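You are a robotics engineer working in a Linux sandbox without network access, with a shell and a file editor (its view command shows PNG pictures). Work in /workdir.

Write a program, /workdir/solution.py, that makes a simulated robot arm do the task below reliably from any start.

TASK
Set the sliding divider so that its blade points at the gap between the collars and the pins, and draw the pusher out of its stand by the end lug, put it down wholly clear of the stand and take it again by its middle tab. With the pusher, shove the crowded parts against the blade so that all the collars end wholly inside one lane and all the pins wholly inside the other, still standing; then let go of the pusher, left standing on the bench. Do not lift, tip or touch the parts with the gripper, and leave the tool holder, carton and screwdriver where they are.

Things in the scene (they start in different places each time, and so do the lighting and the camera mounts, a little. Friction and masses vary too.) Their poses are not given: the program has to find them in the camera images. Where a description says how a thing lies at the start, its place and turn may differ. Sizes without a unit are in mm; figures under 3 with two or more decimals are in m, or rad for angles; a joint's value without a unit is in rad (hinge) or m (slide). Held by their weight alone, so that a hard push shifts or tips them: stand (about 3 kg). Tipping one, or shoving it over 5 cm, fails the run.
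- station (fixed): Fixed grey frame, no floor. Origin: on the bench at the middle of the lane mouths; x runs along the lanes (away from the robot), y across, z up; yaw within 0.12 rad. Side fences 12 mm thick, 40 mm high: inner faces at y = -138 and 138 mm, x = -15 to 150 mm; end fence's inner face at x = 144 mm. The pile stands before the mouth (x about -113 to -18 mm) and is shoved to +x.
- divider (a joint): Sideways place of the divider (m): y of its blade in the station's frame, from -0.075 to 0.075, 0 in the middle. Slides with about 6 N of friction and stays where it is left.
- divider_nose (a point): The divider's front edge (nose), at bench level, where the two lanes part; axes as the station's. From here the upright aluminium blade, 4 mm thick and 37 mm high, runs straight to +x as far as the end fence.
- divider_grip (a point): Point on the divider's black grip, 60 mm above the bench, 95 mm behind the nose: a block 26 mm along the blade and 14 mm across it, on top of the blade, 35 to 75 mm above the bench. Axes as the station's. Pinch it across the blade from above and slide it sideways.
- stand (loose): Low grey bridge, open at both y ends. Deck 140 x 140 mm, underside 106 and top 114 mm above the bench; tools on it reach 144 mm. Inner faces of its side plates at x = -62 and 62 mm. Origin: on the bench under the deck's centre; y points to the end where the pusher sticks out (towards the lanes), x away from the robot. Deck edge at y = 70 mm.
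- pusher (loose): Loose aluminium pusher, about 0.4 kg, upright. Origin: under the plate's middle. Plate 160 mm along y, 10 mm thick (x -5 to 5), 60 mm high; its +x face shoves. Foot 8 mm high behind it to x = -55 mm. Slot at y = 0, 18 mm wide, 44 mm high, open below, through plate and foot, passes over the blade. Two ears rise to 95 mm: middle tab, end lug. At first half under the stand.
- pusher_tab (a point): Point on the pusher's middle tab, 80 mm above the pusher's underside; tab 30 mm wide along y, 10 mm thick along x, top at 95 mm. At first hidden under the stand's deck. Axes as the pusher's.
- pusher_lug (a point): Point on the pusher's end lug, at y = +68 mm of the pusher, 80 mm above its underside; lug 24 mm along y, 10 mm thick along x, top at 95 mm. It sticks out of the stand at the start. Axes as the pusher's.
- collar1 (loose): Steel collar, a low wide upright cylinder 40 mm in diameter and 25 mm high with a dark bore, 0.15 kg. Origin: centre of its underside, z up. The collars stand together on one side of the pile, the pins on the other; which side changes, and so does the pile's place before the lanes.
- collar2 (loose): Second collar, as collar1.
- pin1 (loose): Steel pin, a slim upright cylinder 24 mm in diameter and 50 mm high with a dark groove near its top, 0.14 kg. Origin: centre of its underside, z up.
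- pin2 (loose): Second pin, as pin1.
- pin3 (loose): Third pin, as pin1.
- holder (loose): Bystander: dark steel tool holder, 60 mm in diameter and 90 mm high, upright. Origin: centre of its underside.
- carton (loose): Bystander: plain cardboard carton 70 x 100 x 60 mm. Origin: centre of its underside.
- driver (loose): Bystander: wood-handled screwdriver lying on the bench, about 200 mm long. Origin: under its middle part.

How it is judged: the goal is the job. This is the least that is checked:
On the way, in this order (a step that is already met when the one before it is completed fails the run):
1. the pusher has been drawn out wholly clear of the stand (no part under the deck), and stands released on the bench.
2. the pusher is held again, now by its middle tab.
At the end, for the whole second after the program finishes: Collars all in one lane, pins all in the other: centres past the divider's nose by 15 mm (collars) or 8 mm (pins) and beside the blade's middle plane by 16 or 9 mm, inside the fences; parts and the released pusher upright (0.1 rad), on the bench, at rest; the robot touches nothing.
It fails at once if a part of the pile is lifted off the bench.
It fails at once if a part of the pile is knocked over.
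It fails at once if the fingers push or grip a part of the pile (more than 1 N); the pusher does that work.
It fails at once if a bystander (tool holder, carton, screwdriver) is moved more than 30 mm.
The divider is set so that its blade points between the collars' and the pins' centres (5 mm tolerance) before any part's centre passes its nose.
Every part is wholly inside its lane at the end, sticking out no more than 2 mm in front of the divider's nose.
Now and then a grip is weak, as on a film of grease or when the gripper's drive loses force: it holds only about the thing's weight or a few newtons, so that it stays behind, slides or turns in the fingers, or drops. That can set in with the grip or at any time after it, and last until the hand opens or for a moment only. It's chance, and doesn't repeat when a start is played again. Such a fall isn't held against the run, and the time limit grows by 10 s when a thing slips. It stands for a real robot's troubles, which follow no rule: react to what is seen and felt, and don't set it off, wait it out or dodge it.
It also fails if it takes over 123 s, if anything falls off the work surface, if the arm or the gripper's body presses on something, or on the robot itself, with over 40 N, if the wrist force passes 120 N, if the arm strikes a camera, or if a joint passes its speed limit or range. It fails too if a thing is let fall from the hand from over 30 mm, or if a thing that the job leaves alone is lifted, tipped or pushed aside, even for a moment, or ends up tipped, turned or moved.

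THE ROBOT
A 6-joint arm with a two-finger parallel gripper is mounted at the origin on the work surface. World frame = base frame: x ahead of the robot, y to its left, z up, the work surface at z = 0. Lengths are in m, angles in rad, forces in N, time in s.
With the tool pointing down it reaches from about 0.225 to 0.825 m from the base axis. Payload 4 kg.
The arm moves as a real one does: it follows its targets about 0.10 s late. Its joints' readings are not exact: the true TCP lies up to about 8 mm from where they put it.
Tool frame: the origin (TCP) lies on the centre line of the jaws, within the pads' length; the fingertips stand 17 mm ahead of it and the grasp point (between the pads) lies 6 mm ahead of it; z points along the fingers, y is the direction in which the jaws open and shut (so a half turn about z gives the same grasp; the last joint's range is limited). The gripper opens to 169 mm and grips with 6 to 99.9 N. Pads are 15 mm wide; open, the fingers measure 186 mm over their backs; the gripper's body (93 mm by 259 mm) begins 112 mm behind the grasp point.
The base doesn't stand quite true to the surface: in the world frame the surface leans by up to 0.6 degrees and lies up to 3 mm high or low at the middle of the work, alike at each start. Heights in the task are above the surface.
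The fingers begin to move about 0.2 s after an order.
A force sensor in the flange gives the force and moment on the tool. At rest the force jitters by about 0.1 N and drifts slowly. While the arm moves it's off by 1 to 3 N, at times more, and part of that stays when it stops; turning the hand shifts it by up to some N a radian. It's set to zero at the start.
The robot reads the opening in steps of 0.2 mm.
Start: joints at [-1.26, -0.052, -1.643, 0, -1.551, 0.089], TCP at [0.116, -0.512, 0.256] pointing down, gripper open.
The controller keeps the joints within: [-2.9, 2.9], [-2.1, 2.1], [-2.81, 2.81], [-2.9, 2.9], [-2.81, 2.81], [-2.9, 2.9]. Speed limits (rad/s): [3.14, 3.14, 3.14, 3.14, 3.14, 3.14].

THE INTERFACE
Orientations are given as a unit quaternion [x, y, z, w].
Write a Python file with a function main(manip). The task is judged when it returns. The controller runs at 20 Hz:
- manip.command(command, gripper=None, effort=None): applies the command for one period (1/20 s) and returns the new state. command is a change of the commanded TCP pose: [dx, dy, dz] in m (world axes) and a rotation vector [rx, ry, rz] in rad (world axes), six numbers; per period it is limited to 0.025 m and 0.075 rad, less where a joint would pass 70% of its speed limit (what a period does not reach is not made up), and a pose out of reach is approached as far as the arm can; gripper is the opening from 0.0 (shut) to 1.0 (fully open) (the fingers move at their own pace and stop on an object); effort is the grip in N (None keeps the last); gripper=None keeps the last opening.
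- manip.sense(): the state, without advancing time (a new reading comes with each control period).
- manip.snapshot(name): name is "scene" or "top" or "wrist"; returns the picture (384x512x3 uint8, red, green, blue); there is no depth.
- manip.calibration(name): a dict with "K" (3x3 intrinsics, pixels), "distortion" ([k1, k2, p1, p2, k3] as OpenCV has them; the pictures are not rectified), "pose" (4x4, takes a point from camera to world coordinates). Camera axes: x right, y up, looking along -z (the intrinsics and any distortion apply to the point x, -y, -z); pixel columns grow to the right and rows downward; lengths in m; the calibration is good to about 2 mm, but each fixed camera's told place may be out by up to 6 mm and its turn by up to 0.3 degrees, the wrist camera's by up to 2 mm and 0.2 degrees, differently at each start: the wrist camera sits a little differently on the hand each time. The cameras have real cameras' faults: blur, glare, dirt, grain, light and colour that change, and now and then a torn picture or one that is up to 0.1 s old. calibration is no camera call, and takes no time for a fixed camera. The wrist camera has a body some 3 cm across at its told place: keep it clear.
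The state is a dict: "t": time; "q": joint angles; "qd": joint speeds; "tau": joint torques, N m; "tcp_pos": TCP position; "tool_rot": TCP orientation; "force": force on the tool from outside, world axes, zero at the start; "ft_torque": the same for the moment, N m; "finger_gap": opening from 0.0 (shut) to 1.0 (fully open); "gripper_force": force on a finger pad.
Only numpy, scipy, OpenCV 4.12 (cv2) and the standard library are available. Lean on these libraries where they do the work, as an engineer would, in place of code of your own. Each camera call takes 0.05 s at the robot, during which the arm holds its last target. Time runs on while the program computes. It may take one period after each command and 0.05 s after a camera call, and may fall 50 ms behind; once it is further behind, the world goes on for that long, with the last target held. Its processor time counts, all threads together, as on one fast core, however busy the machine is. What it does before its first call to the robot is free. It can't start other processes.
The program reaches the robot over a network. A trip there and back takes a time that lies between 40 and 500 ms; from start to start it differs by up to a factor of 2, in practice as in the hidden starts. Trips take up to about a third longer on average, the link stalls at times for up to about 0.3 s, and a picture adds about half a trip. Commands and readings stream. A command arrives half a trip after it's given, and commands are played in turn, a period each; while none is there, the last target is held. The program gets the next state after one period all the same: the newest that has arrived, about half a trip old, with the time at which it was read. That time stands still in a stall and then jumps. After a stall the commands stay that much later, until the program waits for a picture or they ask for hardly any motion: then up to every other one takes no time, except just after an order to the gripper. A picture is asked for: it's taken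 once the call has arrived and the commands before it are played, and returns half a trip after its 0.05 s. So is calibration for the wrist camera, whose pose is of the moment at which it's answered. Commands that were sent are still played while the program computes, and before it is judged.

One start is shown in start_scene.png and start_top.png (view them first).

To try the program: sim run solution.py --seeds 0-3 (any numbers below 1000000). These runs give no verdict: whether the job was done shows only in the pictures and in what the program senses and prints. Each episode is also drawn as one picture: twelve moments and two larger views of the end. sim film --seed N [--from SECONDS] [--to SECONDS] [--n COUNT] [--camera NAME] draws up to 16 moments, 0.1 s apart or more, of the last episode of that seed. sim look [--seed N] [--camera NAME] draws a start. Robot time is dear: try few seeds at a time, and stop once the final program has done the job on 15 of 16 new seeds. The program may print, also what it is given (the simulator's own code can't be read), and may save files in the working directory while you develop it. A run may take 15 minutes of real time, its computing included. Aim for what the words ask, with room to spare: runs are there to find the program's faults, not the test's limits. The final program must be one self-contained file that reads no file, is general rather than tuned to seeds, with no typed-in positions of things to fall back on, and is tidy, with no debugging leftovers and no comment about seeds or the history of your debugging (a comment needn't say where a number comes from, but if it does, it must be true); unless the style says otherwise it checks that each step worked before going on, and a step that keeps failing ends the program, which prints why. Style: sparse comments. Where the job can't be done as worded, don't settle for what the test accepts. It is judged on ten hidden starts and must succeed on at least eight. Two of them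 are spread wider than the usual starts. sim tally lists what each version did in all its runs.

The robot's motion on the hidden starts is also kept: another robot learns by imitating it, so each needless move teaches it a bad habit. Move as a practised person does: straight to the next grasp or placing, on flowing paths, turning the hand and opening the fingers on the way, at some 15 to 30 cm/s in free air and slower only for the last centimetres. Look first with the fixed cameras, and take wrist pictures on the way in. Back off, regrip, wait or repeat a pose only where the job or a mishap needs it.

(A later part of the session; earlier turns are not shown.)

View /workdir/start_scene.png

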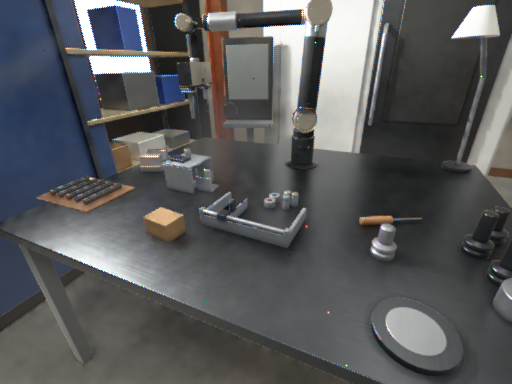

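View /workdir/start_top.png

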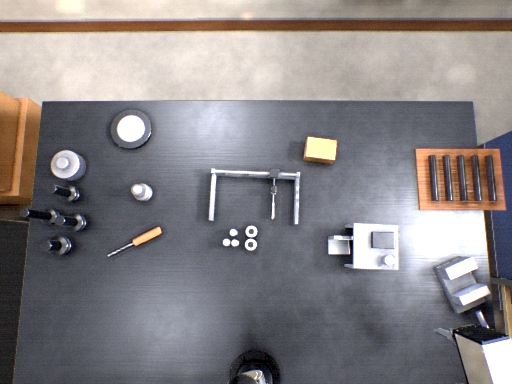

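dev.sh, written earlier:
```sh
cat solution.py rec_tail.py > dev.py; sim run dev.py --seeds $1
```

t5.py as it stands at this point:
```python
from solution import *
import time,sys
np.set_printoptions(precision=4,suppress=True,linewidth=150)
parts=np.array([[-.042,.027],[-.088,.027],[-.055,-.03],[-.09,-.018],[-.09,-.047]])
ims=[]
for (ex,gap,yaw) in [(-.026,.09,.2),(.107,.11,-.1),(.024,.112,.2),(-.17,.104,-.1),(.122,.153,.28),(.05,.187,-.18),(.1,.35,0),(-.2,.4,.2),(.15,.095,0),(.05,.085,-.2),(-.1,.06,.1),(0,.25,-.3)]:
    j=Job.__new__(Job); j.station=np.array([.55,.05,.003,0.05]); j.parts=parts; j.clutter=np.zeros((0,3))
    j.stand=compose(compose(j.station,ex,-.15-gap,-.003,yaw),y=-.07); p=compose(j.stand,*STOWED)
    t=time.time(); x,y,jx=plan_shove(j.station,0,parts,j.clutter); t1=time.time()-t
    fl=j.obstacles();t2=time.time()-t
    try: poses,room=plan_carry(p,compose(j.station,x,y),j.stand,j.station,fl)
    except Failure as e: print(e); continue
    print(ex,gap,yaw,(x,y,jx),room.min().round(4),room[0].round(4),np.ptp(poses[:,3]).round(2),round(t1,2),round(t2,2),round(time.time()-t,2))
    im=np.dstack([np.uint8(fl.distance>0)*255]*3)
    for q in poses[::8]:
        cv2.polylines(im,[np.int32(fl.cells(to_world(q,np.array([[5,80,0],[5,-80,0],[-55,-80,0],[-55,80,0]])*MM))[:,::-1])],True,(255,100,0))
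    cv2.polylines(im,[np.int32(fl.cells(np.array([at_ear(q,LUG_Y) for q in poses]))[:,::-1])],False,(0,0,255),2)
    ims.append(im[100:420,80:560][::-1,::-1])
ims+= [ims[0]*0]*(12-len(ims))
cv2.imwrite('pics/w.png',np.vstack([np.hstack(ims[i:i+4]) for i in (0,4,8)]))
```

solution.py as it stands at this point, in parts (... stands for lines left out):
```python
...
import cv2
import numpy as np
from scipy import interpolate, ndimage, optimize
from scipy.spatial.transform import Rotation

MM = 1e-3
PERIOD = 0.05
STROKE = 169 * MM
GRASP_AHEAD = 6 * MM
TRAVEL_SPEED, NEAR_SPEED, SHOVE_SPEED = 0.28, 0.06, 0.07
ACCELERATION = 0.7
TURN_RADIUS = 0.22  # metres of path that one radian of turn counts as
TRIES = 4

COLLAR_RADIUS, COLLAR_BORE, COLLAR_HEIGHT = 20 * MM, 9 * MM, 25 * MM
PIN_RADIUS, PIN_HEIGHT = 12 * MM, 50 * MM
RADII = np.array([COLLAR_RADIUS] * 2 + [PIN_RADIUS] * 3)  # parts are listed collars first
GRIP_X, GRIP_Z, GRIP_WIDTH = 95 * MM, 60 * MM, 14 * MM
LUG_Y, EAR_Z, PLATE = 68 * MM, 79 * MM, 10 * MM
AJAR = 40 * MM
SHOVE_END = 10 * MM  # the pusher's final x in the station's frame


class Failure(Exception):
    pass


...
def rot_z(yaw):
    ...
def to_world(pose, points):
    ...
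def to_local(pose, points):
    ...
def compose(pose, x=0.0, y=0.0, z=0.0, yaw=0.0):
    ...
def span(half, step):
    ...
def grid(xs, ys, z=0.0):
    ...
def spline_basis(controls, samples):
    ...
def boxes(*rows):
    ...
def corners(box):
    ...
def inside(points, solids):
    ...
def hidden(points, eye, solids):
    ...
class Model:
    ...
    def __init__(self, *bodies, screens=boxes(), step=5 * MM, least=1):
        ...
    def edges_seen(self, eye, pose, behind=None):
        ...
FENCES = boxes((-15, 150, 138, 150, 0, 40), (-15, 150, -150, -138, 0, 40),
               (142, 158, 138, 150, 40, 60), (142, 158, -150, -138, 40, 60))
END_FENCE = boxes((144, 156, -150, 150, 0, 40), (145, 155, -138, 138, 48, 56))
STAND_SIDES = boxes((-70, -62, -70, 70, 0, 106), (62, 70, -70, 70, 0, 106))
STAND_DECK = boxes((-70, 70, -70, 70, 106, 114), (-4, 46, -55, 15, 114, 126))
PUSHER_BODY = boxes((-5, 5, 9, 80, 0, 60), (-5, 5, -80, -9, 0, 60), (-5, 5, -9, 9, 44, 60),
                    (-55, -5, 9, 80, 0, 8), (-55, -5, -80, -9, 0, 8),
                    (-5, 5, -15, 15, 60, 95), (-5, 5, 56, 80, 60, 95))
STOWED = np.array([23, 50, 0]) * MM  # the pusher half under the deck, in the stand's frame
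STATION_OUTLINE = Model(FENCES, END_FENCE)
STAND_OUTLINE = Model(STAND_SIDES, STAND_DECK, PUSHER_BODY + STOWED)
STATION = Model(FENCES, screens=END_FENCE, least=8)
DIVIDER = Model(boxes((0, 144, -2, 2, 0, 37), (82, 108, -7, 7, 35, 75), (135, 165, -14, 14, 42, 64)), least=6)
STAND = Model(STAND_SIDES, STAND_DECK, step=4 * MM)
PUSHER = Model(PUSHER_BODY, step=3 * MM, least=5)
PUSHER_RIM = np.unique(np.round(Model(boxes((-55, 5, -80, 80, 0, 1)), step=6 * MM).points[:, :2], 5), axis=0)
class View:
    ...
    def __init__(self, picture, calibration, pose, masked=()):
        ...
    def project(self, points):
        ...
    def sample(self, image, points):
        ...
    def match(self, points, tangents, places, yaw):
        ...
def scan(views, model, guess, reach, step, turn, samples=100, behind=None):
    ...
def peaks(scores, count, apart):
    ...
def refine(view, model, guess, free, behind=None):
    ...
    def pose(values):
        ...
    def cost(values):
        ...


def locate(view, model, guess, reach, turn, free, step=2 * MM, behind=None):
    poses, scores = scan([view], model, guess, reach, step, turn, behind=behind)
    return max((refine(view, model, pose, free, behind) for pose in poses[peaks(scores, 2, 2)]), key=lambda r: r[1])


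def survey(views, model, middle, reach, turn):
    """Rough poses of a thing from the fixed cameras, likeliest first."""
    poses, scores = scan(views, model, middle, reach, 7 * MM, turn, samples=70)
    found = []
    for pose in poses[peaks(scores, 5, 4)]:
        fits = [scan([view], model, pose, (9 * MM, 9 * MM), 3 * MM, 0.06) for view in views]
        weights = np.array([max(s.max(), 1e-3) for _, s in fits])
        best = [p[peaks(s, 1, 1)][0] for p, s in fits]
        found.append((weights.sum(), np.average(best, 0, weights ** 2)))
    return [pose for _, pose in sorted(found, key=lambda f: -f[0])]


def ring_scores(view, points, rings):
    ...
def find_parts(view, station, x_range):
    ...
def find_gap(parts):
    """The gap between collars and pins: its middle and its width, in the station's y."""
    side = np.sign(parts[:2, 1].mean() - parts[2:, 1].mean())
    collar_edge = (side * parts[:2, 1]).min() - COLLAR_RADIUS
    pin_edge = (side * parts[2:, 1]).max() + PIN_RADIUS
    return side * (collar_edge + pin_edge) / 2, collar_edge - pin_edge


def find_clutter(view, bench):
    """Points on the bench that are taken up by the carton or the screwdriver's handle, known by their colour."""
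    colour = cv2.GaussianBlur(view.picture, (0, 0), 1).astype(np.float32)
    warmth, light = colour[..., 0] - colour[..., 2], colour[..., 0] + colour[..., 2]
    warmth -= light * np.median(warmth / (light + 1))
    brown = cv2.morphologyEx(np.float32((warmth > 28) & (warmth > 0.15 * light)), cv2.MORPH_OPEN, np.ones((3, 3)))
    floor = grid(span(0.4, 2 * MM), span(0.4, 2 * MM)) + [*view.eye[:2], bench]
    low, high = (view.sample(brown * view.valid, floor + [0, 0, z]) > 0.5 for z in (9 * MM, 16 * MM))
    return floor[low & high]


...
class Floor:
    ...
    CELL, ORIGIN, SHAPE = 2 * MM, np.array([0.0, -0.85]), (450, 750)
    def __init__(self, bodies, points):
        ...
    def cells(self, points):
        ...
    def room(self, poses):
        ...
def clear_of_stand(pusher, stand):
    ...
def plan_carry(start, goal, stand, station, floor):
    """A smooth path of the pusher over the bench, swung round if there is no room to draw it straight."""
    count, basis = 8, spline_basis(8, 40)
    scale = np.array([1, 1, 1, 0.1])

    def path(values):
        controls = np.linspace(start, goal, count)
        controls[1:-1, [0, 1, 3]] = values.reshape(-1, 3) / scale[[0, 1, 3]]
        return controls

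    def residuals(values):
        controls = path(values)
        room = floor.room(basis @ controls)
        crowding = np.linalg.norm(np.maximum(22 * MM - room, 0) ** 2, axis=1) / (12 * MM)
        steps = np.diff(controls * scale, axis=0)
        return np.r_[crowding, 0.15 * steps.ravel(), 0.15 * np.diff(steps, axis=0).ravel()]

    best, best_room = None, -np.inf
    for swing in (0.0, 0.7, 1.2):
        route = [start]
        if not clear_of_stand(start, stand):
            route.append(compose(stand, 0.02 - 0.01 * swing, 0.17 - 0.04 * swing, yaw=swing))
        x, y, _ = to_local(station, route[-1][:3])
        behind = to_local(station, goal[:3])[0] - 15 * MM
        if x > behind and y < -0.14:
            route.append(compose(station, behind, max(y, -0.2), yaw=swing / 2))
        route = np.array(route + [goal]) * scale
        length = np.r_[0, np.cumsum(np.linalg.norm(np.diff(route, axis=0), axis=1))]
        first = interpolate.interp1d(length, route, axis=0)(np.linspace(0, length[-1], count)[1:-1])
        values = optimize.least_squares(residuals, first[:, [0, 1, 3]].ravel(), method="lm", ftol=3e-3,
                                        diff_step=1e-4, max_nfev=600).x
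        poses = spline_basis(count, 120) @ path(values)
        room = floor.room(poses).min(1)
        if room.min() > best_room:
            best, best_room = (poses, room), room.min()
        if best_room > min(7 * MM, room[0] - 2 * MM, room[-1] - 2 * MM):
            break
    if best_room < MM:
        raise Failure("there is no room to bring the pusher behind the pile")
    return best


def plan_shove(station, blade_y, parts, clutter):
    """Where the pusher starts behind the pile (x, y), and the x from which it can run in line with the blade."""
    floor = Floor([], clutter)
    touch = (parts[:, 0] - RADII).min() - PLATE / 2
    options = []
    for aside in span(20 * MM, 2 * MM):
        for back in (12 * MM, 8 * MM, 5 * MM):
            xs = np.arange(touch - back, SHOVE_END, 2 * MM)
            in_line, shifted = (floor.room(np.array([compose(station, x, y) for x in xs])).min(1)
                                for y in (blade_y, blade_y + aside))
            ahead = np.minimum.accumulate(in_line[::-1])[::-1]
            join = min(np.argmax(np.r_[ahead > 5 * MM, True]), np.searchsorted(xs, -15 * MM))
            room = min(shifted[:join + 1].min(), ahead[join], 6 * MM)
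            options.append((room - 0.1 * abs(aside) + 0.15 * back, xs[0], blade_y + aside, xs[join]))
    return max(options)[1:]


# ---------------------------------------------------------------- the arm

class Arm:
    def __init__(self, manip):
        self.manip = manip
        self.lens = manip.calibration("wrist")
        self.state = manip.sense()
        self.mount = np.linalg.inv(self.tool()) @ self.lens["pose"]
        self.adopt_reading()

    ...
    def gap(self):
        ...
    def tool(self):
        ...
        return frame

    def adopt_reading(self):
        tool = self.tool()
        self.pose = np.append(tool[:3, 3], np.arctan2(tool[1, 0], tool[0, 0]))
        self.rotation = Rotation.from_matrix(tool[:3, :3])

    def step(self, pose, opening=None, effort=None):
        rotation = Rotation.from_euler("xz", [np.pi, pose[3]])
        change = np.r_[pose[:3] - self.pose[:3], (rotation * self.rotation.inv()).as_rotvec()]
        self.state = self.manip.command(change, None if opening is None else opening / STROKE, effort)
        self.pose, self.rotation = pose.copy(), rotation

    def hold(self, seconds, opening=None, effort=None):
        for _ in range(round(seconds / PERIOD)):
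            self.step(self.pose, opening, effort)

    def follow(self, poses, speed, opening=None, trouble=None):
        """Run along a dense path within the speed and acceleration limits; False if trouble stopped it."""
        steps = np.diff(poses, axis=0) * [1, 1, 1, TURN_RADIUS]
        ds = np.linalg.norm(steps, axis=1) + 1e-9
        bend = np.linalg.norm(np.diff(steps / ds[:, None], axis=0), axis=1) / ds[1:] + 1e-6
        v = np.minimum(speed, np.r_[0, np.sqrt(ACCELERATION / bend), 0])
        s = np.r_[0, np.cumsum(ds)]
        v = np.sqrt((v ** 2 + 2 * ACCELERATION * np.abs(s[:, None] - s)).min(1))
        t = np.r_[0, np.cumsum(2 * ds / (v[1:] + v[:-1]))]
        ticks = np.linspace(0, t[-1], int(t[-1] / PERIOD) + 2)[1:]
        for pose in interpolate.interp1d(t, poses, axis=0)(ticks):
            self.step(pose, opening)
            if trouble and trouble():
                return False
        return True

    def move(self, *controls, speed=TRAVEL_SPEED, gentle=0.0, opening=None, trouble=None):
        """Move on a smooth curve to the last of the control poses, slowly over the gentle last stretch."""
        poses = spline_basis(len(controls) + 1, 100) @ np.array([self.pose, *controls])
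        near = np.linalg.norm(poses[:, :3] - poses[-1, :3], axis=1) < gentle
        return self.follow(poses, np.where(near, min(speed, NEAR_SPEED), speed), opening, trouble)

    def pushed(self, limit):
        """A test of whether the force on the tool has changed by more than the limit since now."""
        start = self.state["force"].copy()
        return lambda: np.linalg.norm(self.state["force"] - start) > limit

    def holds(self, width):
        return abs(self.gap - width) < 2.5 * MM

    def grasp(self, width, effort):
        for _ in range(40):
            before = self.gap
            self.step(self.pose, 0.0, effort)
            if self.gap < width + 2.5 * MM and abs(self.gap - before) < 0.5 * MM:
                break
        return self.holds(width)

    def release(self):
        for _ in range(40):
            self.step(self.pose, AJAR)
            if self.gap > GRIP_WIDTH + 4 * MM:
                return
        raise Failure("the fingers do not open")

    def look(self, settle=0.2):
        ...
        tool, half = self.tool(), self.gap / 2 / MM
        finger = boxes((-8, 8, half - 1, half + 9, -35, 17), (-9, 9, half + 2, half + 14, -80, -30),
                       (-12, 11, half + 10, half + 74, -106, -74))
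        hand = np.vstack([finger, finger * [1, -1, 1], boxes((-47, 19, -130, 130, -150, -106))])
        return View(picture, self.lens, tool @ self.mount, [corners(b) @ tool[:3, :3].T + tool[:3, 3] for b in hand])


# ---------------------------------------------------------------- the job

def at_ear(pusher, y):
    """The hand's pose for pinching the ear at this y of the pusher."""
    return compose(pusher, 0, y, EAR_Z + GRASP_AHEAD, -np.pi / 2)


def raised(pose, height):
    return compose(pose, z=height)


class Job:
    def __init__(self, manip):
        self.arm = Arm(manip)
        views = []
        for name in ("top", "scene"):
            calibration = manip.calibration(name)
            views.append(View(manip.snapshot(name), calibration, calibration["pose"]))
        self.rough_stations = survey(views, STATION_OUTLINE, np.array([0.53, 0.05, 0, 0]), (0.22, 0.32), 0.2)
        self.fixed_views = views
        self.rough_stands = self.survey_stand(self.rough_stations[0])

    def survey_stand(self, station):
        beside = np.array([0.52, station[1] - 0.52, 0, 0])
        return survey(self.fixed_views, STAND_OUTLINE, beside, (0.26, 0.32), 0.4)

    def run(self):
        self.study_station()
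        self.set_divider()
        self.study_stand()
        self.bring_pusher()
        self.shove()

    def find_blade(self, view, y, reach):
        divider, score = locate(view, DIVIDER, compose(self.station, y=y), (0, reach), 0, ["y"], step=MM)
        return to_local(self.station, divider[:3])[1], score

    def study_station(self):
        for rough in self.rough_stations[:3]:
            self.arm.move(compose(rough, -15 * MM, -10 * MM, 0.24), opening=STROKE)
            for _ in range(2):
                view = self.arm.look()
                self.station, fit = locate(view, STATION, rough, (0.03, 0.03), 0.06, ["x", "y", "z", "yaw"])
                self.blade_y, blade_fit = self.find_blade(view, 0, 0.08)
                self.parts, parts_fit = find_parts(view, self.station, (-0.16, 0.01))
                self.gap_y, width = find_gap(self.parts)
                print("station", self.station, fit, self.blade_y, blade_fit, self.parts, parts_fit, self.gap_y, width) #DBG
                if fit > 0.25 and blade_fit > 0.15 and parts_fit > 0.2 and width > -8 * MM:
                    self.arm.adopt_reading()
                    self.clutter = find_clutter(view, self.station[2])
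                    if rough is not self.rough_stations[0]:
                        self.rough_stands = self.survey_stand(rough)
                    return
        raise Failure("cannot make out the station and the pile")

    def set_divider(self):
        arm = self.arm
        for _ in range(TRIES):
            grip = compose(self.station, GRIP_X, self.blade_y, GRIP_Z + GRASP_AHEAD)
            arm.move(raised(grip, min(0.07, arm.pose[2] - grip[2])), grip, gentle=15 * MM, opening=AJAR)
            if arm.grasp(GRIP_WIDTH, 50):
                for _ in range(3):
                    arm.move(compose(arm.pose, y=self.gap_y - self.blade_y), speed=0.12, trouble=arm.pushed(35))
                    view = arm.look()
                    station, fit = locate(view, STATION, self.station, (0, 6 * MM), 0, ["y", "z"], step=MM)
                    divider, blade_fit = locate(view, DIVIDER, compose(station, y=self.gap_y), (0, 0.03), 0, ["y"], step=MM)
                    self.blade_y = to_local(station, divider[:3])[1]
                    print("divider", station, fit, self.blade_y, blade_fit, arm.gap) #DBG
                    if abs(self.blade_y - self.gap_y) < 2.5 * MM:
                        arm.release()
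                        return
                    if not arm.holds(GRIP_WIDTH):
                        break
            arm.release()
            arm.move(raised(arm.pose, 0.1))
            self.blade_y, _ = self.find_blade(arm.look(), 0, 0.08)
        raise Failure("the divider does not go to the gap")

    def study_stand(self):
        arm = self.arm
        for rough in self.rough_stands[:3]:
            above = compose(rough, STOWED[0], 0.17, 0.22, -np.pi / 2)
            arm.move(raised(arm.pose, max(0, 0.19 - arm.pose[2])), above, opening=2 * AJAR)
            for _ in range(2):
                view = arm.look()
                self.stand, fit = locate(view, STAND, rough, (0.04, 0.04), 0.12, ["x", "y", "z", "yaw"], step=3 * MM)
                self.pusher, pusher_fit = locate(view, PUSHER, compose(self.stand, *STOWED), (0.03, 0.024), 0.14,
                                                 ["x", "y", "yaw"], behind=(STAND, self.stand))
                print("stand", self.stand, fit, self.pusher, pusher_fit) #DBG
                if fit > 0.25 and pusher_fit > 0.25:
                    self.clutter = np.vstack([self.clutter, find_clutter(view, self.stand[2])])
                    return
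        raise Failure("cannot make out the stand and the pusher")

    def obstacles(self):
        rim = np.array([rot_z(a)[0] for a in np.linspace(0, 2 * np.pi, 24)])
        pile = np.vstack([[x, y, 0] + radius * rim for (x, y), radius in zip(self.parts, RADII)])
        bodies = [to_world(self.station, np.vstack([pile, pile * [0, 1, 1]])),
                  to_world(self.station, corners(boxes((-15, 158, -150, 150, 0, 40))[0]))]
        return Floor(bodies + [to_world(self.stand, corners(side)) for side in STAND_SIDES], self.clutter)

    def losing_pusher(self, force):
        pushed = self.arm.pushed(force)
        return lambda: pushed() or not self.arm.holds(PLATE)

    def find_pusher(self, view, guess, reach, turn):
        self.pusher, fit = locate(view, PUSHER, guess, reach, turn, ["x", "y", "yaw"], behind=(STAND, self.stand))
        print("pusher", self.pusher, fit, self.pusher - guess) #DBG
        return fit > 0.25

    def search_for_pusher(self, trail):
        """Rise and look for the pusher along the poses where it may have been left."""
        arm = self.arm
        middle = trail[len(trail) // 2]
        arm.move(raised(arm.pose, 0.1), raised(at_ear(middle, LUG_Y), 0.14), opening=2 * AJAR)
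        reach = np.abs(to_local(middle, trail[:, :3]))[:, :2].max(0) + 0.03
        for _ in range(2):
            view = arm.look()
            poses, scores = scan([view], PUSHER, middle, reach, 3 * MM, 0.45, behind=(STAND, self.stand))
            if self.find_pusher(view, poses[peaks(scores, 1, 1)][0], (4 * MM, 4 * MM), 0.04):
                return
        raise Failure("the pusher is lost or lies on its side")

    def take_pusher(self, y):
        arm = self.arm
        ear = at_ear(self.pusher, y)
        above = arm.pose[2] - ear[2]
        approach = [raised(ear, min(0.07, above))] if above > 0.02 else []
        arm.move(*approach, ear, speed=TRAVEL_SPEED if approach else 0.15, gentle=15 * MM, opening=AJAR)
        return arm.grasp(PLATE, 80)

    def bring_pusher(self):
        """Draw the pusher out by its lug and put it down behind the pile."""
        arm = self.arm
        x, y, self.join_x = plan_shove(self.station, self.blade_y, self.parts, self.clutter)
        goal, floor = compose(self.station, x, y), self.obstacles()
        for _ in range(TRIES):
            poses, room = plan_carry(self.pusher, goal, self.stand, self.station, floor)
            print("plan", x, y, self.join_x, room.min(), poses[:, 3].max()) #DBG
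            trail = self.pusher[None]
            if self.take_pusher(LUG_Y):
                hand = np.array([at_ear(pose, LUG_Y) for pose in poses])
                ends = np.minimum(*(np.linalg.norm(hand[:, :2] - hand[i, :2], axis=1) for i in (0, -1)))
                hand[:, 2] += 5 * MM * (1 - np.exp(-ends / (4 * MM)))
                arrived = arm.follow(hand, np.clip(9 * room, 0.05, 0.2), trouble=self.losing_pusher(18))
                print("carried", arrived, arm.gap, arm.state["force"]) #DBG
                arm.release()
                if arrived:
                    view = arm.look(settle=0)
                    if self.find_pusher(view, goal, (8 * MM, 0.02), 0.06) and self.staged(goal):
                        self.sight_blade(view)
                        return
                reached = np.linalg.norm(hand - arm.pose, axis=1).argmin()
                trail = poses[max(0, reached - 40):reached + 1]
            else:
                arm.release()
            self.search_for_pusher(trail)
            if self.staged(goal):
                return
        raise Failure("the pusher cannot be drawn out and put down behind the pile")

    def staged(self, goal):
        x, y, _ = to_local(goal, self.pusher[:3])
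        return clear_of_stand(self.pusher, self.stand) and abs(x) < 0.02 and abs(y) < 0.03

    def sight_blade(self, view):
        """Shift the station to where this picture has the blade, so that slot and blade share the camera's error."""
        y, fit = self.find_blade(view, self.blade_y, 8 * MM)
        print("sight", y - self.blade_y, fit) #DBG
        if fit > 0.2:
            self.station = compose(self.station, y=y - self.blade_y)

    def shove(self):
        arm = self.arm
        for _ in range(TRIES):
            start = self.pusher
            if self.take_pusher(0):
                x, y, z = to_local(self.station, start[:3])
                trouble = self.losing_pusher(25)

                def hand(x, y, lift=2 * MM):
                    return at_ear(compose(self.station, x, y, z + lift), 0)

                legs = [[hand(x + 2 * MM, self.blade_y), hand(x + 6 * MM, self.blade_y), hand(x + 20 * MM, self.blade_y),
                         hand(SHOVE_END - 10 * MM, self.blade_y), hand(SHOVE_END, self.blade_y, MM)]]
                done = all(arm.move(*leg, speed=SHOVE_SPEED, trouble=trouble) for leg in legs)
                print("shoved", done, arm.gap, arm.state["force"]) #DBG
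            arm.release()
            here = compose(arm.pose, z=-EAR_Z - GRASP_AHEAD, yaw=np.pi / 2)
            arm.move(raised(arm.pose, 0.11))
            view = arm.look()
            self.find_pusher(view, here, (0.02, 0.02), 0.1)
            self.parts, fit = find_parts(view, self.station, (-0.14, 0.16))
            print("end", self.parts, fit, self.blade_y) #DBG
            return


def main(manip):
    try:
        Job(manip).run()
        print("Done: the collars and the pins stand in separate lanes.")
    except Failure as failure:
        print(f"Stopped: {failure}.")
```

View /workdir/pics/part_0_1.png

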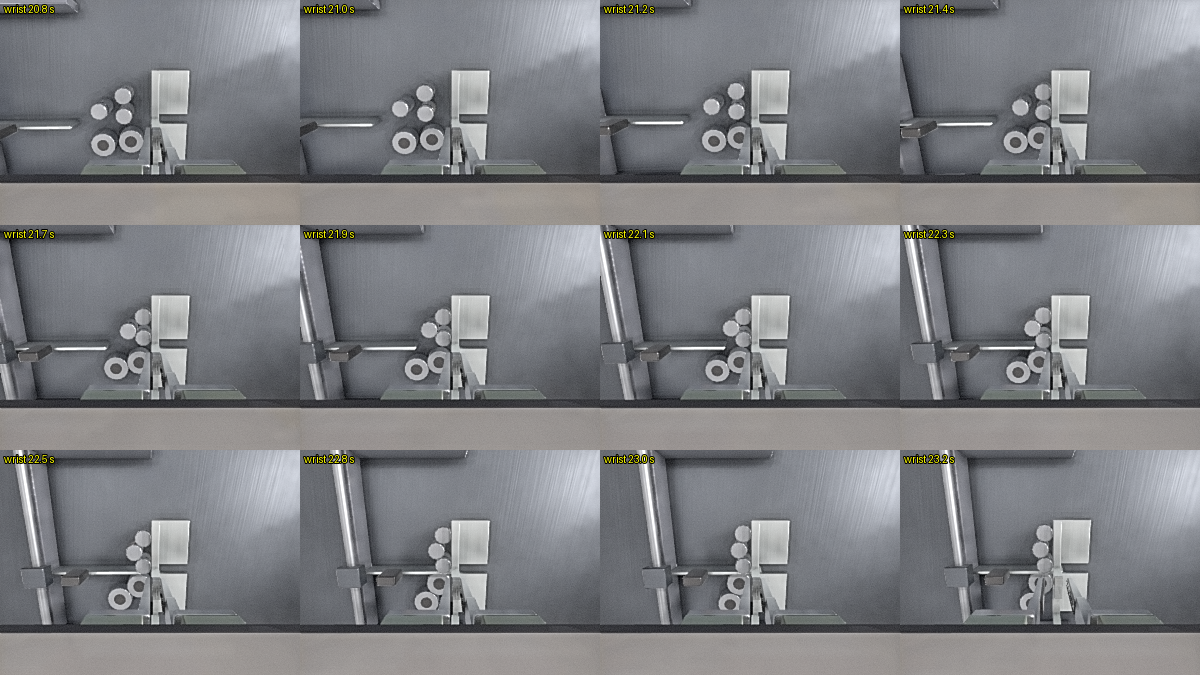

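```bash
cd /workdir; python3 - <<'E'
s=open('solution.py').read()
i=s.index('# ---------------------------------------------------------------- the job')
s=s[:i]+'''# ---------------------------------------------------------------- the job

def at_ear(pusher, y):
    """The hand's pose for pinching the ear at this y of the pusher."""
    return compose(pusher, 0, y, EAR_Z + GRASP_AHEAD, ACROSS)


def under_ear(hand, y):
    return compose(compose(hand, yaw=-ACROSS), 0, -y, -EAR_Z - GRASP_AHEAD)


def find_blade(view, station, y=0.0, reach=0.08):
    divider, fit = locate(view, DIVIDER, compose(station, y=y), (0, reach), 0, ["y"], step=MM)
    return to_local(station, divider[:3])[1], fit


class Job:
    def __init__(self, manip):
        self.arm = Arm(manip)
        self.fixed_views = []
        for name in ("top", "scene"):
            calibration = manip.calibration(name)
            self.fixed_views.append(View(manip.snapshot(name), calibration, calibration["pose"]))

    def run(self):
        stations = survey(self.fixed_views, STATION_OUTLINE, (-0.35, 0.35), 0.2)
        stands = survey(self.fixed_views, STAND_OUTLINE, (-0.7, stations[0][1] - 0.2), 0.4)
        print("rough", stations[0], stands[0]) #DBG
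        self.inspect(stations, (15 * MM, 45 * MM, 0.24), STROKE, self.read_station, "the station and the pile")
        self.set_divider()
        self.inspect(stands, (STOWED[0], 0.17, 0.22), 2 * AJAR, self.read_stand, "the stand and the pusher")
        self.bring_pusher()
        self.shove()

    def inspect(self, candidates, offset, opening, read, what):
        """Go over the likeliest place of a thing and measure it; failing that, shift the view or try the next."""
        arm = self.arm
        for rough, shift in ((0, 0), (0, -0.05), (0, 0.05), (1, 0), (2, 0)):
            rough = candidates[rough]
            above = compose(rough, offset[0] + shift, *offset[1:], ACROSS)
            arm.move(compose(arm.pose, z=max(0, 0.19 - arm.pose[2])), above, opening=opening)
            if read(arm.look(), rough):
                arm.adopt_reading()
                return
        raise Failure(f"cannot make out {what}")

    def read_station(self, view, rough):
        self.station, fit = locate(view, STATION, rough, (0.03, 0.03), 0.06, ["x", "y", "z", "yaw"])
        self.blade_y, blade_fit = find_blade(view, self.station)
        self.parts, parts_fit = find_parts(view, self.station, (-0.16, -0.01))
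        self.gap_y, width = find_gap(self.parts)
        self.clutter = find_clutter(view, self.station[2])
        print("station", self.station, fit, self.blade_y, blade_fit, self.parts, parts_fit, self.gap_y, width) #DBG
        return min(fit, parts_fit) > GOOD_FIT and blade_fit > FAIR_FIT and width > -8 * MM

    def read_stand(self, view, rough):
        self.stand, fit = locate(view, STAND, rough, (0.04, 0.04), 0.12, ["x", "y", "z", "yaw"], step=3 * MM)
        self.stand[2] = (self.stand[2] + self.station[2]) / 2
        print("stand", self.stand, fit) #DBG
        if fit < GOOD_FIT or not self.read_pusher(view, compose(self.stand, *STOWED), (0.03, 0.024), 0.14):
            return False
        self.clutter = np.vstack([self.clutter, find_clutter(view, self.stand[2])])
        return True

    def read_pusher(self, view, guess, reach, turn, step=2 * MM):
        pusher, fit = locate(view, PUSHER, guess, reach, turn, ["x", "y", "yaw"], step, (STAND, self.stand))
        print("pusher", pusher, fit, pusher - guess) #DBG
        if fit > GOOD_FIT:
            self.pusher = pusher
        return fit > GOOD_FIT

    def read_divider(self):
        for _ in range(TRIES):
            view = self.arm.look()
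            station, fit = locate(view, STATION, self.station, (8 * MM, 8 * MM), 0, ["x", "y", "z", "yaw"])
            self.blade_y, blade_fit = find_blade(view, station)
            print("divider", station - self.station, fit, self.blade_y - self.gap_y, blade_fit, self.arm.gap) #DBG
            if min(fit, blade_fit) > FAIR_FIT:
                return
        raise Failure("cannot make out the divider")

    def set_divider(self):
        arm = self.arm
        grip = compose(self.station, GRIP_X, self.blade_y, GRIP_Z + GRASP_AHEAD)
        arm.move(compose(grip, z=0.09), compose(grip, z=0.05), grip, gentle=15 * MM, opening=AJAR)
        for _ in range(2 * TRIES):
            if arm.grasp(GRIP_WIDTH):
                way = self.gap_y - self.blade_y
                give = DIVIDER_FRICTION * (arm.pose[:2] ** 2).sum() / SWING_STIFFNESS
                arm.move(compose(arm.reached(), y=way + np.sign(way) * give), speed=0.12, trouble=arm.pushed(35))
            self.read_divider()
            done = abs(self.blade_y - self.gap_y) < 2.5 * MM
            if done or not arm.holds(GRIP_WIDTH):
                arm.step(arm.reached())
                arm.release()
            if done:
                return
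        raise Failure("the divider does not go to the gap")

    def obstacles(self):
        circle = np.array([rot_z(a)[0] for a in np.linspace(0, 2 * np.pi, 24)])
        pile = np.vstack([[x, y, 0] + radius * circle for (x, y), radius in zip(self.parts, RADII)])
        bodies = [to_world(self.station, np.vstack([pile, pile * [0, 1, 1]])),
                  to_world(self.station, np.vstack([corners(fence) for fence in FENCES]))]
        return Floor(bodies + [to_world(self.stand, corners(side)) for side in STAND_SIDES], self.clutter)

    def take_pusher(self, y):
        """Pinch an ear, from above or by sliding the open fingers along the plate."""
        arm = self.arm
        ear = at_ear(self.pusher, y)
        height = arm.pose[2] - ear[2]
        if height > 0.03:
            arm.move(compose(ear, z=min(0.07, height)), ear, gentle=15 * MM, opening=AJAR)
        else:
            arm.move(ear, speed=0.16, opening=AJAR)
        return arm.grasp(PLATE)

    def mishap(self):
        pushed = self.arm.pushed(22)
        return lambda: pushed() or not self.arm.holds(PLATE)

    def recover_pusher(self, y, trail):
        """Let go after a mishap and find the pusher: between the fingers, or else left behind along the trail."""
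        arm = self.arm
        arm.hold(0.5)
        arm.move(arm.reached(), speed=NEAR_SPEED)
        arm.release()
        here = under_ear(arm.pose, y)
        here[2] = trail[-1, 2]
        if self.read_pusher(arm.look(), compose(here, y=-0.04), (0.04, 0.07), 0.3, 3 * MM):
            straddled = abs(to_local(self.pusher, arm.pose[:3])[0]) < 8 * MM
            if straddled and abs(self.pusher[3] - here[3]) < 0.3:
                return
            trail = self.pusher[None]
        middle = trail[len(trail) // 2]
        reach = np.abs(to_local(middle, trail[:, :3]))[:, :2].max(0) + 0.04
        for shift in (0, -0.05, 0.05):
            above = compose(middle, shift, 0.12, 0.22, ACROSS)
            arm.move(compose(arm.pose, z=max(0, 0.19 - arm.pose[2])), above, opening=2 * AJAR)
            if self.read_pusher(arm.look(), middle, reach, 0.5, 3 * MM):
                return
        raise Failure("the pusher is lost or no longer stands")

    def bring_pusher(self):
        """Draw the pusher out by its lug and put it down behind the pile."""
        arm = self.arm
        x, self.aside, self.join_x = plan_shove(self.station, self.blade_y, self.parts, self.clutter)
        goal, floor = compose(self.station, x, self.blade_y + self.aside), self.obstacles()
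        for _ in range(TRIES):
            poses, room = plan_carry(self.pusher, goal, self.stand, self.station, floor)
            print("plan", x, self.aside, self.join_x, room.min(), poses[:, 3].max()) #DBG
            hand = np.array([at_ear(pose, LUG_Y) for pose in poses])
            from_ends = np.minimum(*(np.linalg.norm(poses - poses[end], axis=1) for end in (0, -1)))
            hand[:, 2] += CARRY_LIFT * (1 - np.exp(-from_ends / (4 * MM)))
            found = False
            if self.take_pusher(LUG_Y) and arm.follow(hand, np.clip(8 * room, 0.04, 0.2), trouble=self.mishap()):
                arm.release()
                view = arm.look(settle=0)
                found = self.read_pusher(view, goal, (8 * MM, 0.03), 0.06)
                self.sight_blade(view)
            if not found:
                reached = np.linalg.norm(hand - arm.pose, axis=1).argmin()
                trail = poses[:reached + 1]
                self.recover_pusher(LUG_Y, trail[np.linalg.norm(trail[:, :2] - trail[-1, :2], axis=1) < 0.16])
            dx, dy, _ = to_local(goal, self.pusher[:3])
            in_place = -0.02 < dx < 0.01 and abs(dy) < 0.025 and abs(self.pusher[3] - goal[3]) < 0.1
            if in_place and clear_of_stand(self.pusher, self.stand):
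                return
        raise Failure("the pusher cannot be drawn out and put down behind the pile")

    def sight_blade(self, view):
        """Shift the station to where this picture has the blade, so that slot and blade share the camera's error."""
        y, fit = find_blade(view, self.station, self.blade_y, 9 * MM)
        print("sight", y - self.blade_y, fit, np.array(find_gap(find_parts(view, self.station, (-0.11, -0.01))[0])) - [y, 0]) #DBG
        if fit > FAIR_FIT:
            self.station = compose(self.station, y=y - self.blade_y)

    def stroke(self):
        """Push on from where the held pusher stands to the end; False after a mishap."""
        arm, mishap = self.arm, self.mishap()
        x, _, z = to_local(self.station, self.pusher[:3])

        def hand(x, aside, lift=SHOVE_LIFT):
            return at_ear(compose(self.station, x, self.blade_y + aside, z + lift), 0)

        def push(start, end, aside, lift):
            marks = start + (end - start) * np.array([0.01, 0.04, 0.15, 0.8])
            return arm.move(*(hand(m, aside) for m in marks), hand(end, aside, lift), speed=SHOVE_SPEED, trouble=mishap)

        in_line = np.clip(self.aside, -SLOT_PLAY, SLOT_PLAY)
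        if self.aside != in_line and x < self.join_x - 3 * MM:
            # Past the bystander, draw back before lining up so that the parts are not dragged sideways.
            back = self.join_x - 4 * MM
            if not (push(x, self.join_x, self.aside, SHOVE_LIFT) and
                    arm.move(hand(back, self.aside), hand(back, self.aside), hand(back, in_line), trouble=mishap)):
                return False
            x = back
        return push(x, SHOVE_END, in_line, 0)

    def shove(self):
        arm = self.arm
        for _ in range(TRIES):
            start = self.pusher
            if not (self.take_pusher(0) and self.stroke()):
                self.recover_pusher(0, np.linspace(start, np.r_[under_ear(arm.pose, 0)[:2], start[2:]], 5))
                continue
            arm.release()
            arm.move(compose(arm.pose, z=0.04), compose(arm.pose, z=0.11), opening=lambda pose: STROKE if pose[2] > 0.13 else AJAR)
            end = compose(self.station, SHOVE_END, self.blade_y)
            for _ in range(2):
                view = arm.look()
                if self.read_pusher(view, compose(end, -0.03), (0.05, 0.02), 0.1) and self.sorted(view):
                    return
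            if to_local(end, self.pusher[:3])[0] > -8 * MM:
                raise Failure("the pusher is home, but not all parts can be seen standing in their lanes")
        raise Failure("the shove keeps being interrupted")

    def sorted(self, view):
        station, _ = locate(view, STATION, self.station, (8 * MM, 8 * MM), 0, ["x", "y"])
        blade_y, _ = find_blade(view, station, self.blade_y, 0.02)
        face = to_local(station, self.pusher[:3])[0] + PLATE / 2
        parts, fit = find_parts(view, station, (face + 8 * MM, 0.115))
        sides = np.sign(parts[:, 1] - blade_y)
        print("end", parts, fit, blade_y - self.blade_y, face) #DBG
        apart = sides[0] == sides[1] and (sides[2:] == -sides[0]).all()
        return fit > FAIR_FIT and apart and (parts[:, 0] - RADII).min() > 2 * MM


def main(manip):
    try:
        Job(manip).run()
        print("Done: the collars and the pins stand in separate lanes.")
    except Failure as failure:
        print(f"Stopped: {failure}.")
'''
def rep(a,b):
    global s
    assert s.count(a)==1,a
    s=s.replace(a,b)
rep('''            arm.move(compose(arm.pose, z=0.04), compose(arm.pose, z=0.11), opening=lambda pose: STROKE if pose[2] > 0.13 else AJAR)
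''','''            arm.move(compose(arm.pose, z=0.11), opening=STROKE, open_above=0.11)
''')
rep('''TRIES = 4
''','''SWING_STIFFNESS = 530  # N m/rad, the arm's give about its base axis
ACROSS = -np.pi / 2  # the hand's turn, relative to a thing, with the jaws along the thing's x
EFFORT = 80
TRIES = 4
GOOD_FIT, FAIR_FIT = 0.3, 0.18
''')
rep('''AJAR = 40 * MM
''','''DIVIDER_FRICTION = 6.0
AJAR = 40 * MM
CARRY_LIFT, SHOVE_LIFT = 6 * MM, 3 * MM
SLOT_PLAY = 2 * MM
''')
rep('''def survey(views, model, middle, reach, turn):
    """Rough poses of a thing from the fixed cameras, likeliest first."""
''','''def survey(views, model, y_range, turn):
    """Rough poses of a thing on a strip of the bench within reach, from the fixed cameras, likeliest first."""
    middle, reach = np.array([np.mean(REACH), np.mean(y_range), 0, 0]), np.ptp([REACH, y_range], axis=1) / 2
''')
rep('''GRASP_AHEAD = 6 * MM
''','''GRASP_AHEAD = 6 * MM
REACH = (0.27, 0.77)
''')
rep('''    """The gap between collars and pins: its middle and its width, in the station's y."""''',
'''    """The blade's y in the gap, nearer the collars since the pins spread when pushed, and the gap's width."""''')
rep("side * (collar_edge + pin_edge) / 2,","side * (0.62 * collar_edge + 0.38 * pin_edge),")
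rep("np.float32((warmth > 28) & (warmth > 0.15 * light))","np.float32(warmth > np.clip(0.2 * light, 35, 55))")
i=s.index('def plan_shove');j=s.index('# ---------------------------------------------------------------- the arm')
s=s[:i]+'''def plan_shove(station, blade_y, parts, clutter):
    """The pusher's x behind the pile, how far aside it keeps to miss a bystander, and the x where it lines up."""
    floor = Floor([], clutter)
    touch = (parts[:, 0] - RADII).min() - PLATE / 2
    xs = touch + np.arange(-14 * MM, SHOVE_END - touch, 2 * MM)
    line = np.c_[to_world(station, grid(xs, np.array([blade_y]))[:, 0]), np.full(len(xs), station[3])]

    def room(aside):
        return np.minimum(floor.room(line + np.r_[rot_z(station[3])[:, 1] * aside, 0]).min(1), 9 * MM)

    options = []
    for aside in span(20 * MM, 2 * MM):
        shifted = room(aside)
        ahead = np.minimum.accumulate(room(np.clip(aside, -SLOT_PLAY, SLOT_PLAY))[::-1])[::-1]
        join = np.argmax(ahead[xs < -15 * MM]) + 2
        for start in range(min(join, 5)):
            least = min(shifted[start:join].min(), ahead[join - 2] if abs(aside) > SLOT_PLAY else ahead[start])
            options.append((least - 0.15 * abs(aside) - 0.2 * xs[start], xs[start], aside, xs[join]))
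    return max(options)[1:]


'''+s[j:]
rep("count, basis = 8, spline_basis(8, 40)","count, basis = 8, spline_basis(8, 50)")
rep("scale = np.array([1, 1, 1, 0.1])","scale = np.array([1, 1, 1, 0.13])")
rep('''    def step(self, pose, opening=None, effort=None):''','''    def reached(self):
        """The commanded pose, moved sideways to where the arm really is."""
        return np.r_[self.state["tcp_pos"][:2], self.pose[2:]]

    def step(self, pose, opening=None):''')
rep("opening / STROKE, effort)","opening / STROKE, EFFORT)")
rep('''    def hold(self, seconds, opening=None, effort=None):
        for _ in range(round(seconds / PERIOD)):
            self.step(self.pose, opening, effort)''','''    def hold(self, seconds):
        for _ in range(round(seconds / PERIOD)):
            self.step(self.pose)''')
rep("def follow(self, poses, speed, opening=None, trouble=None):","def follow(self, poses, speed, opening=None, open_above=0.0, trouble=None):")
rep("            self.step(pose, opening)\n","            self.step(pose, opening if pose[2] > open_above else None)\n")
rep("gentle=0.0, opening=None, trouble=None):","gentle=0.0, **options):")
rep("speed), opening, trouble)","speed), **options)")
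i=s.index('    def holds(');j=s.index('    def release(')
s=s[:i]+'''    def holds(self, width):
        return abs(self.gap - width) < 2.5 * MM and self.state["gripper_force"] > 0.25 * EFFORT

    def grasp(self, width):
        for _ in range(30):
            if self.holds(width):
                return True
            self.step(self.pose, 0.0)
        return False

'''+s[j:]
rep("above, opening=opening)","above, opening=opening, open_above=0.11)")
rep("above, opening=2 * AJAR)","above, opening=2 * AJAR, open_above=0.11)")
open('solution.py','w').write(s)
E
sed -i 's/compose(j.station,x,y),j.stand/compose(j.station,x,y),j.stand/' t5.py; python3 t5.py; rm runs/*; sh dev.sh 9-11; sh dev.sh 20
```

```text
-0.026 0.09 0.2 (np.float64(-0.127), np.float64(0.0), np.float64(-0.123)) 0.0133 0.0259 0.59 0.03 0.04 0.13
0.107 0.11 -0.1 (np.float64(-0.127), np.float64(0.0), np.float64(-0.123)) 0.0067 0.0291 1.63 0.02 0.03 0.66
0.024 0.112 0.2 (np.float64(-0.127), np.float64(0.0), np.float64(-0.123)) 0.0133 0.0293 0.78 0.03 0.03 0.14
-0.17 0.104 -0.1 (np.float64(-0.127), np.float64(0.0), np.float64(-0.123)) 0.0133 0.0293 0.11 0.03 0.03 0.09
0.122 0.153 0.28 (np.float64(-0.127), np.float64(0.0), np.float64(-0.123)) 0.0133 0.0295 0.99 0.02 0.02 0.21
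0.05 0.187 -0.18 (np.float64(-0.127), np.float64(0.0), np.float64(-0.123)) 0.0133 0.0291 0.84 0.02 0.02 0.25
0.1 0.35 0 (np.float64(-0.127), np.float64(0.0), np.float64(-0.123)) 0.0133 0.0292 0.34 0.02 0.02 0.06
-0.2 0.4 0.2 (np.float64(-0.127), np.float64(0.0), np.float64(-0.123)) 0.0133 0.0291 0.2 0.02 0.02 0.05
0.15 0.095 0 (np.float64(-0.127), np.float64(0.0), np.float64(-0.123)) 0.0047 0.029 1.61 0.02 0.02 0.47
there is no room to bring the pusher behind the pile
-0.1 0.06 0.1 (np.float64(-0.127), np.float64(0.0), np.float64(-0.123)) 0.0133 0.0291 0.27 0.02 0.02 0.11
0 0.25 -0.3 (np.float64(-0.127), np.float64(0.0), np.float64(-0.123)) 0.0133 0.0291 0.59 0.02 0.02 0.09
seed 9: ran (28.29 s, 0.77 s of it while the program computed)
  peaks (forces smoothed over 0.04 s; joint_speed as a share of its limit): {'wrist_N': 11.33, 'joint_speed': 0.44}
  printed:
    [1.3] rough [0.5442 0.1227 0.     0.0597] [ 0.506  -0.4031  0.      0.03  ]
    [5.8] station [0.55   0.1227 0.0043 0.0744] 0.6202 -0.061 0.4418 [[-0.041  0.004] [-0.087  0.001] [-0.05   0.057] [-0.08   0.078] [-0.082  0.049]] 0.7891 0.0289 0.013
    [10.6] divider [ 0.0017 -0.0036 -0.0005  0.002 ] 0.423 -0.0002 0.3582 0.0137
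    [14.5] stand [ 0.5026 -0.4116  0.0031  0.0503] 0.4954
    [14.5] pusher [ 0.5282 -0.3634  0.0031  0.0713] 0.6788 [ 0.0052 -0.0029  0.      0.021 ]
    [14.5] plan -0.126 0.0 -0.122 0.0145 0.1092
    [20.9] pusher [0.4198 0.1419 0.0043 0.0807] 0.6084 [-0.0024 -0.0001  0.      0.0063]
    [20.9] sight 0.0026 0.4655 [-0.0004  0.013 ]
    [26.8] pusher [0.5567 0.1526 0.0043 0.0703] 0.6679 [ 0.0289  0.0001  0.     -0.0041]
    [26.8] end [[ 0.0751  0.006 ] [ 0.0341 -0.002 ] [ 0.0271  0.041 ] [ 0.0271  0.091 ] [ 0.0271  0.066 ]] 0.4126 -0.0001 0.0151
    [26.8] Done: the collars and the pins stand in separate lanes.
    runs/26051_1_659.pkl
seed 10: ran (30.52 s, 0.63 s of it while the program computed)
  peaks (forces smoothed over 0.04 s; joint_speed as a share of its limit): {'wrist_N': 9.88, 'joint_speed': 0.43}
  printed:
    [1.4] rough [ 0.6038 -0.0086  0.     -0.0963] [ 0.5667 -0.3197  0.      0.11  ]
    [5.9] station [ 0.6089 -0.009   0.0026 -0.0777] 0.6398 -0.0649 0.4185 [[-0.045 -0.007] [-0.09  -0.007] [-0.052  0.048] [-0.086  0.039] [-0.085  0.068]] 0.7823 0.0183 0.014
    [10.6] divider [-0.0026 -0.0021 -0.0007  0.002 ] 0.5814 0.0019 0.412 0.0137
    [14.0] stand [ 0.5723 -0.3198  0.0013  0.0763] 0.5407
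    [14.0] pusher [ 0.5893 -0.2717  0.0013  0.0805] 0.7212 [-0.0021 -0.0035  0.      0.0042]
    [14.0] plan -0.129 0.0 -0.125 0.0134 0.436
    [19.9] pusher [ 0.4808  0.0228  0.0026 -0.0713] 0.6665 [-0.0011  0.0016  0.      0.0064]
    [19.9] sight 0.0021 0.5048 [-0.0024  0.013 ]
    [23.7] pusher [ 0.492   0.0219  0.0026 -0.072 ] 0.7666 [0.0033 0.0363 0.     0.0057]
    [29.0] pusher [ 0.6208  0.0125  0.0026 -0.0867] 0.6896 [ 0.0301 -0.0024  0.     -0.009 ]
    [29.0] end [[ 0.0783 -0.008 ] [ 0.0363 -0.007 ] [ 0.0293  0.083 ] [ 0.0293  0.034 ] [ 0.0293  0.058 ]] 0.4985 -0.0002 0.0163
    [29.0] Done: the collars and the pins stand in separate lanes.
    runs/26055_11_397.pkl
seed 11: ran (27.51 s, 0.71 s of it while the program computed)
  peaks (forces smoothed over 0.04 s; joint_speed as a share of its limit): {'wrist_N': 12.34, 'joint_speed': 0.45}
  printed:
    [1.0] rough [ 0.5281  0.1333  0.     -0.13  ] [ 0.4579 -0.5399  0.     -0.0108]
    [5.5] station [ 0.5243  0.1413  0.0025 -0.106 ] 0.663 -0.0721 0.4412 [[-0.042 -0.049] [-0.086 -0.048] [-0.083  0.031] [-0.082  0.001] [-0.048  0.011]] 0.811 -0.0215 0.017
    [9.7] divider [-0.0009 -0.0066 -0.0002  0.0004] 0.4883 0.001 0.3705 0.0137
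    [13.7] stand [ 0.4624 -0.5373  0.0032 -0.0862] 0.5928
    [13.7] pusher [ 0.4863 -0.4897  0.0032 -0.0717] 0.715 [-0.0033 -0.0003  0.      0.0146]
    [13.7] plan -0.125 0.0 -0.121 0.0137 0.042
    [20.5] pusher [ 0.3962  0.1346  0.0025 -0.0927] 0.6271 [-0.0016  0.0005  0.      0.0133]
    [20.5] sight 0.0004 0.4522 [-0.0005  0.017 ]
    [26.0] pusher [ 0.5301  0.119   0.0025 -0.1128] 0.6833 [ 0.0278 -0.0044  0.     -0.0067]
    [26.0] end [[ 0.0759 -0.05  ] [ 0.0349 -0.048 ] [ 0.0279  0.042 ] [ 0.0279 -0.008 ] [ 0.0279  0.017 ]] 0.5157 -0.0007 0.0149
    [26.0] Done: the collars and the pins stand in separate lanes.
    runs/26050_40_566.pkl
seed 9 drawn, picture: /workdir/pics/film_11_9.png
seed 10 drawn, picture: /workdir/pics/film_11_10.png
seed 11 drawn, picture: /workdir/pics/film_11_11.png
3 run
seed 20: ran (28.87 s, 0.66 s of it while the program computed)
  peaks (forces smoothed over 0.04 s; joint_speed as a share of its limit): {'wrist_N': 10.26, 'joint_speed': 0.44}
  printed:
    [0.8] rough [ 0.5192 -0.0059  0.      0.    ] [ 0.6212 -0.3394  0.     -0.0898]
    [4.7] station [ 0.5266 -0.0017  0.0042  0.0129] 0.6292 -0.067 0.4472 [[-0.044  0.016] [-0.09   0.015] [-0.048 -0.044] [-0.084 -0.033] [-0.086 -0.062]] 0.8028 -0.0111 0.016
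    [8.8] divider [-0.001  -0.0034 -0.001   0.0019] 0.5024 0.0015 0.4276 0.0137
    [12.0] stand [ 0.623  -0.3376  0.003  -0.0902] 0.5443
    [12.0] pusher [ 0.6546 -0.2932  0.003  -0.0672] 0.7192 [ 0.0042 -0.0034  0.      0.023 ]
    [12.0] plan -0.129 0.0 -0.125 0.0081 1.4372
    [21.9] pusher [ 0.396  -0.0122  0.0042  0.0196] 0.6545 [-0.0017  0.0007  0.      0.0067]
    [21.9] sight 0.0013 0.4696 [-0.0018  0.016 ]
    [27.4] pusher [ 0.5362 -0.0101  0.0042  0.0243] 0.6817 [0.0296 0.0002 0.     0.0114]
    [27.4] end [[ 0.0777  0.019 ] [ 0.0367  0.016 ] [ 0.0287 -0.072 ] [ 0.0287 -0.023 ] [ 0.0287 -0.048 ]] 0.46 0.0005 0.0167
    [27.4] Done: the collars and the pins stand in separate lanes.
    runs/26095_35_181.pkl
seed 20 drawn, picture: /workdir/pics/film_12_20.png
1 run
```

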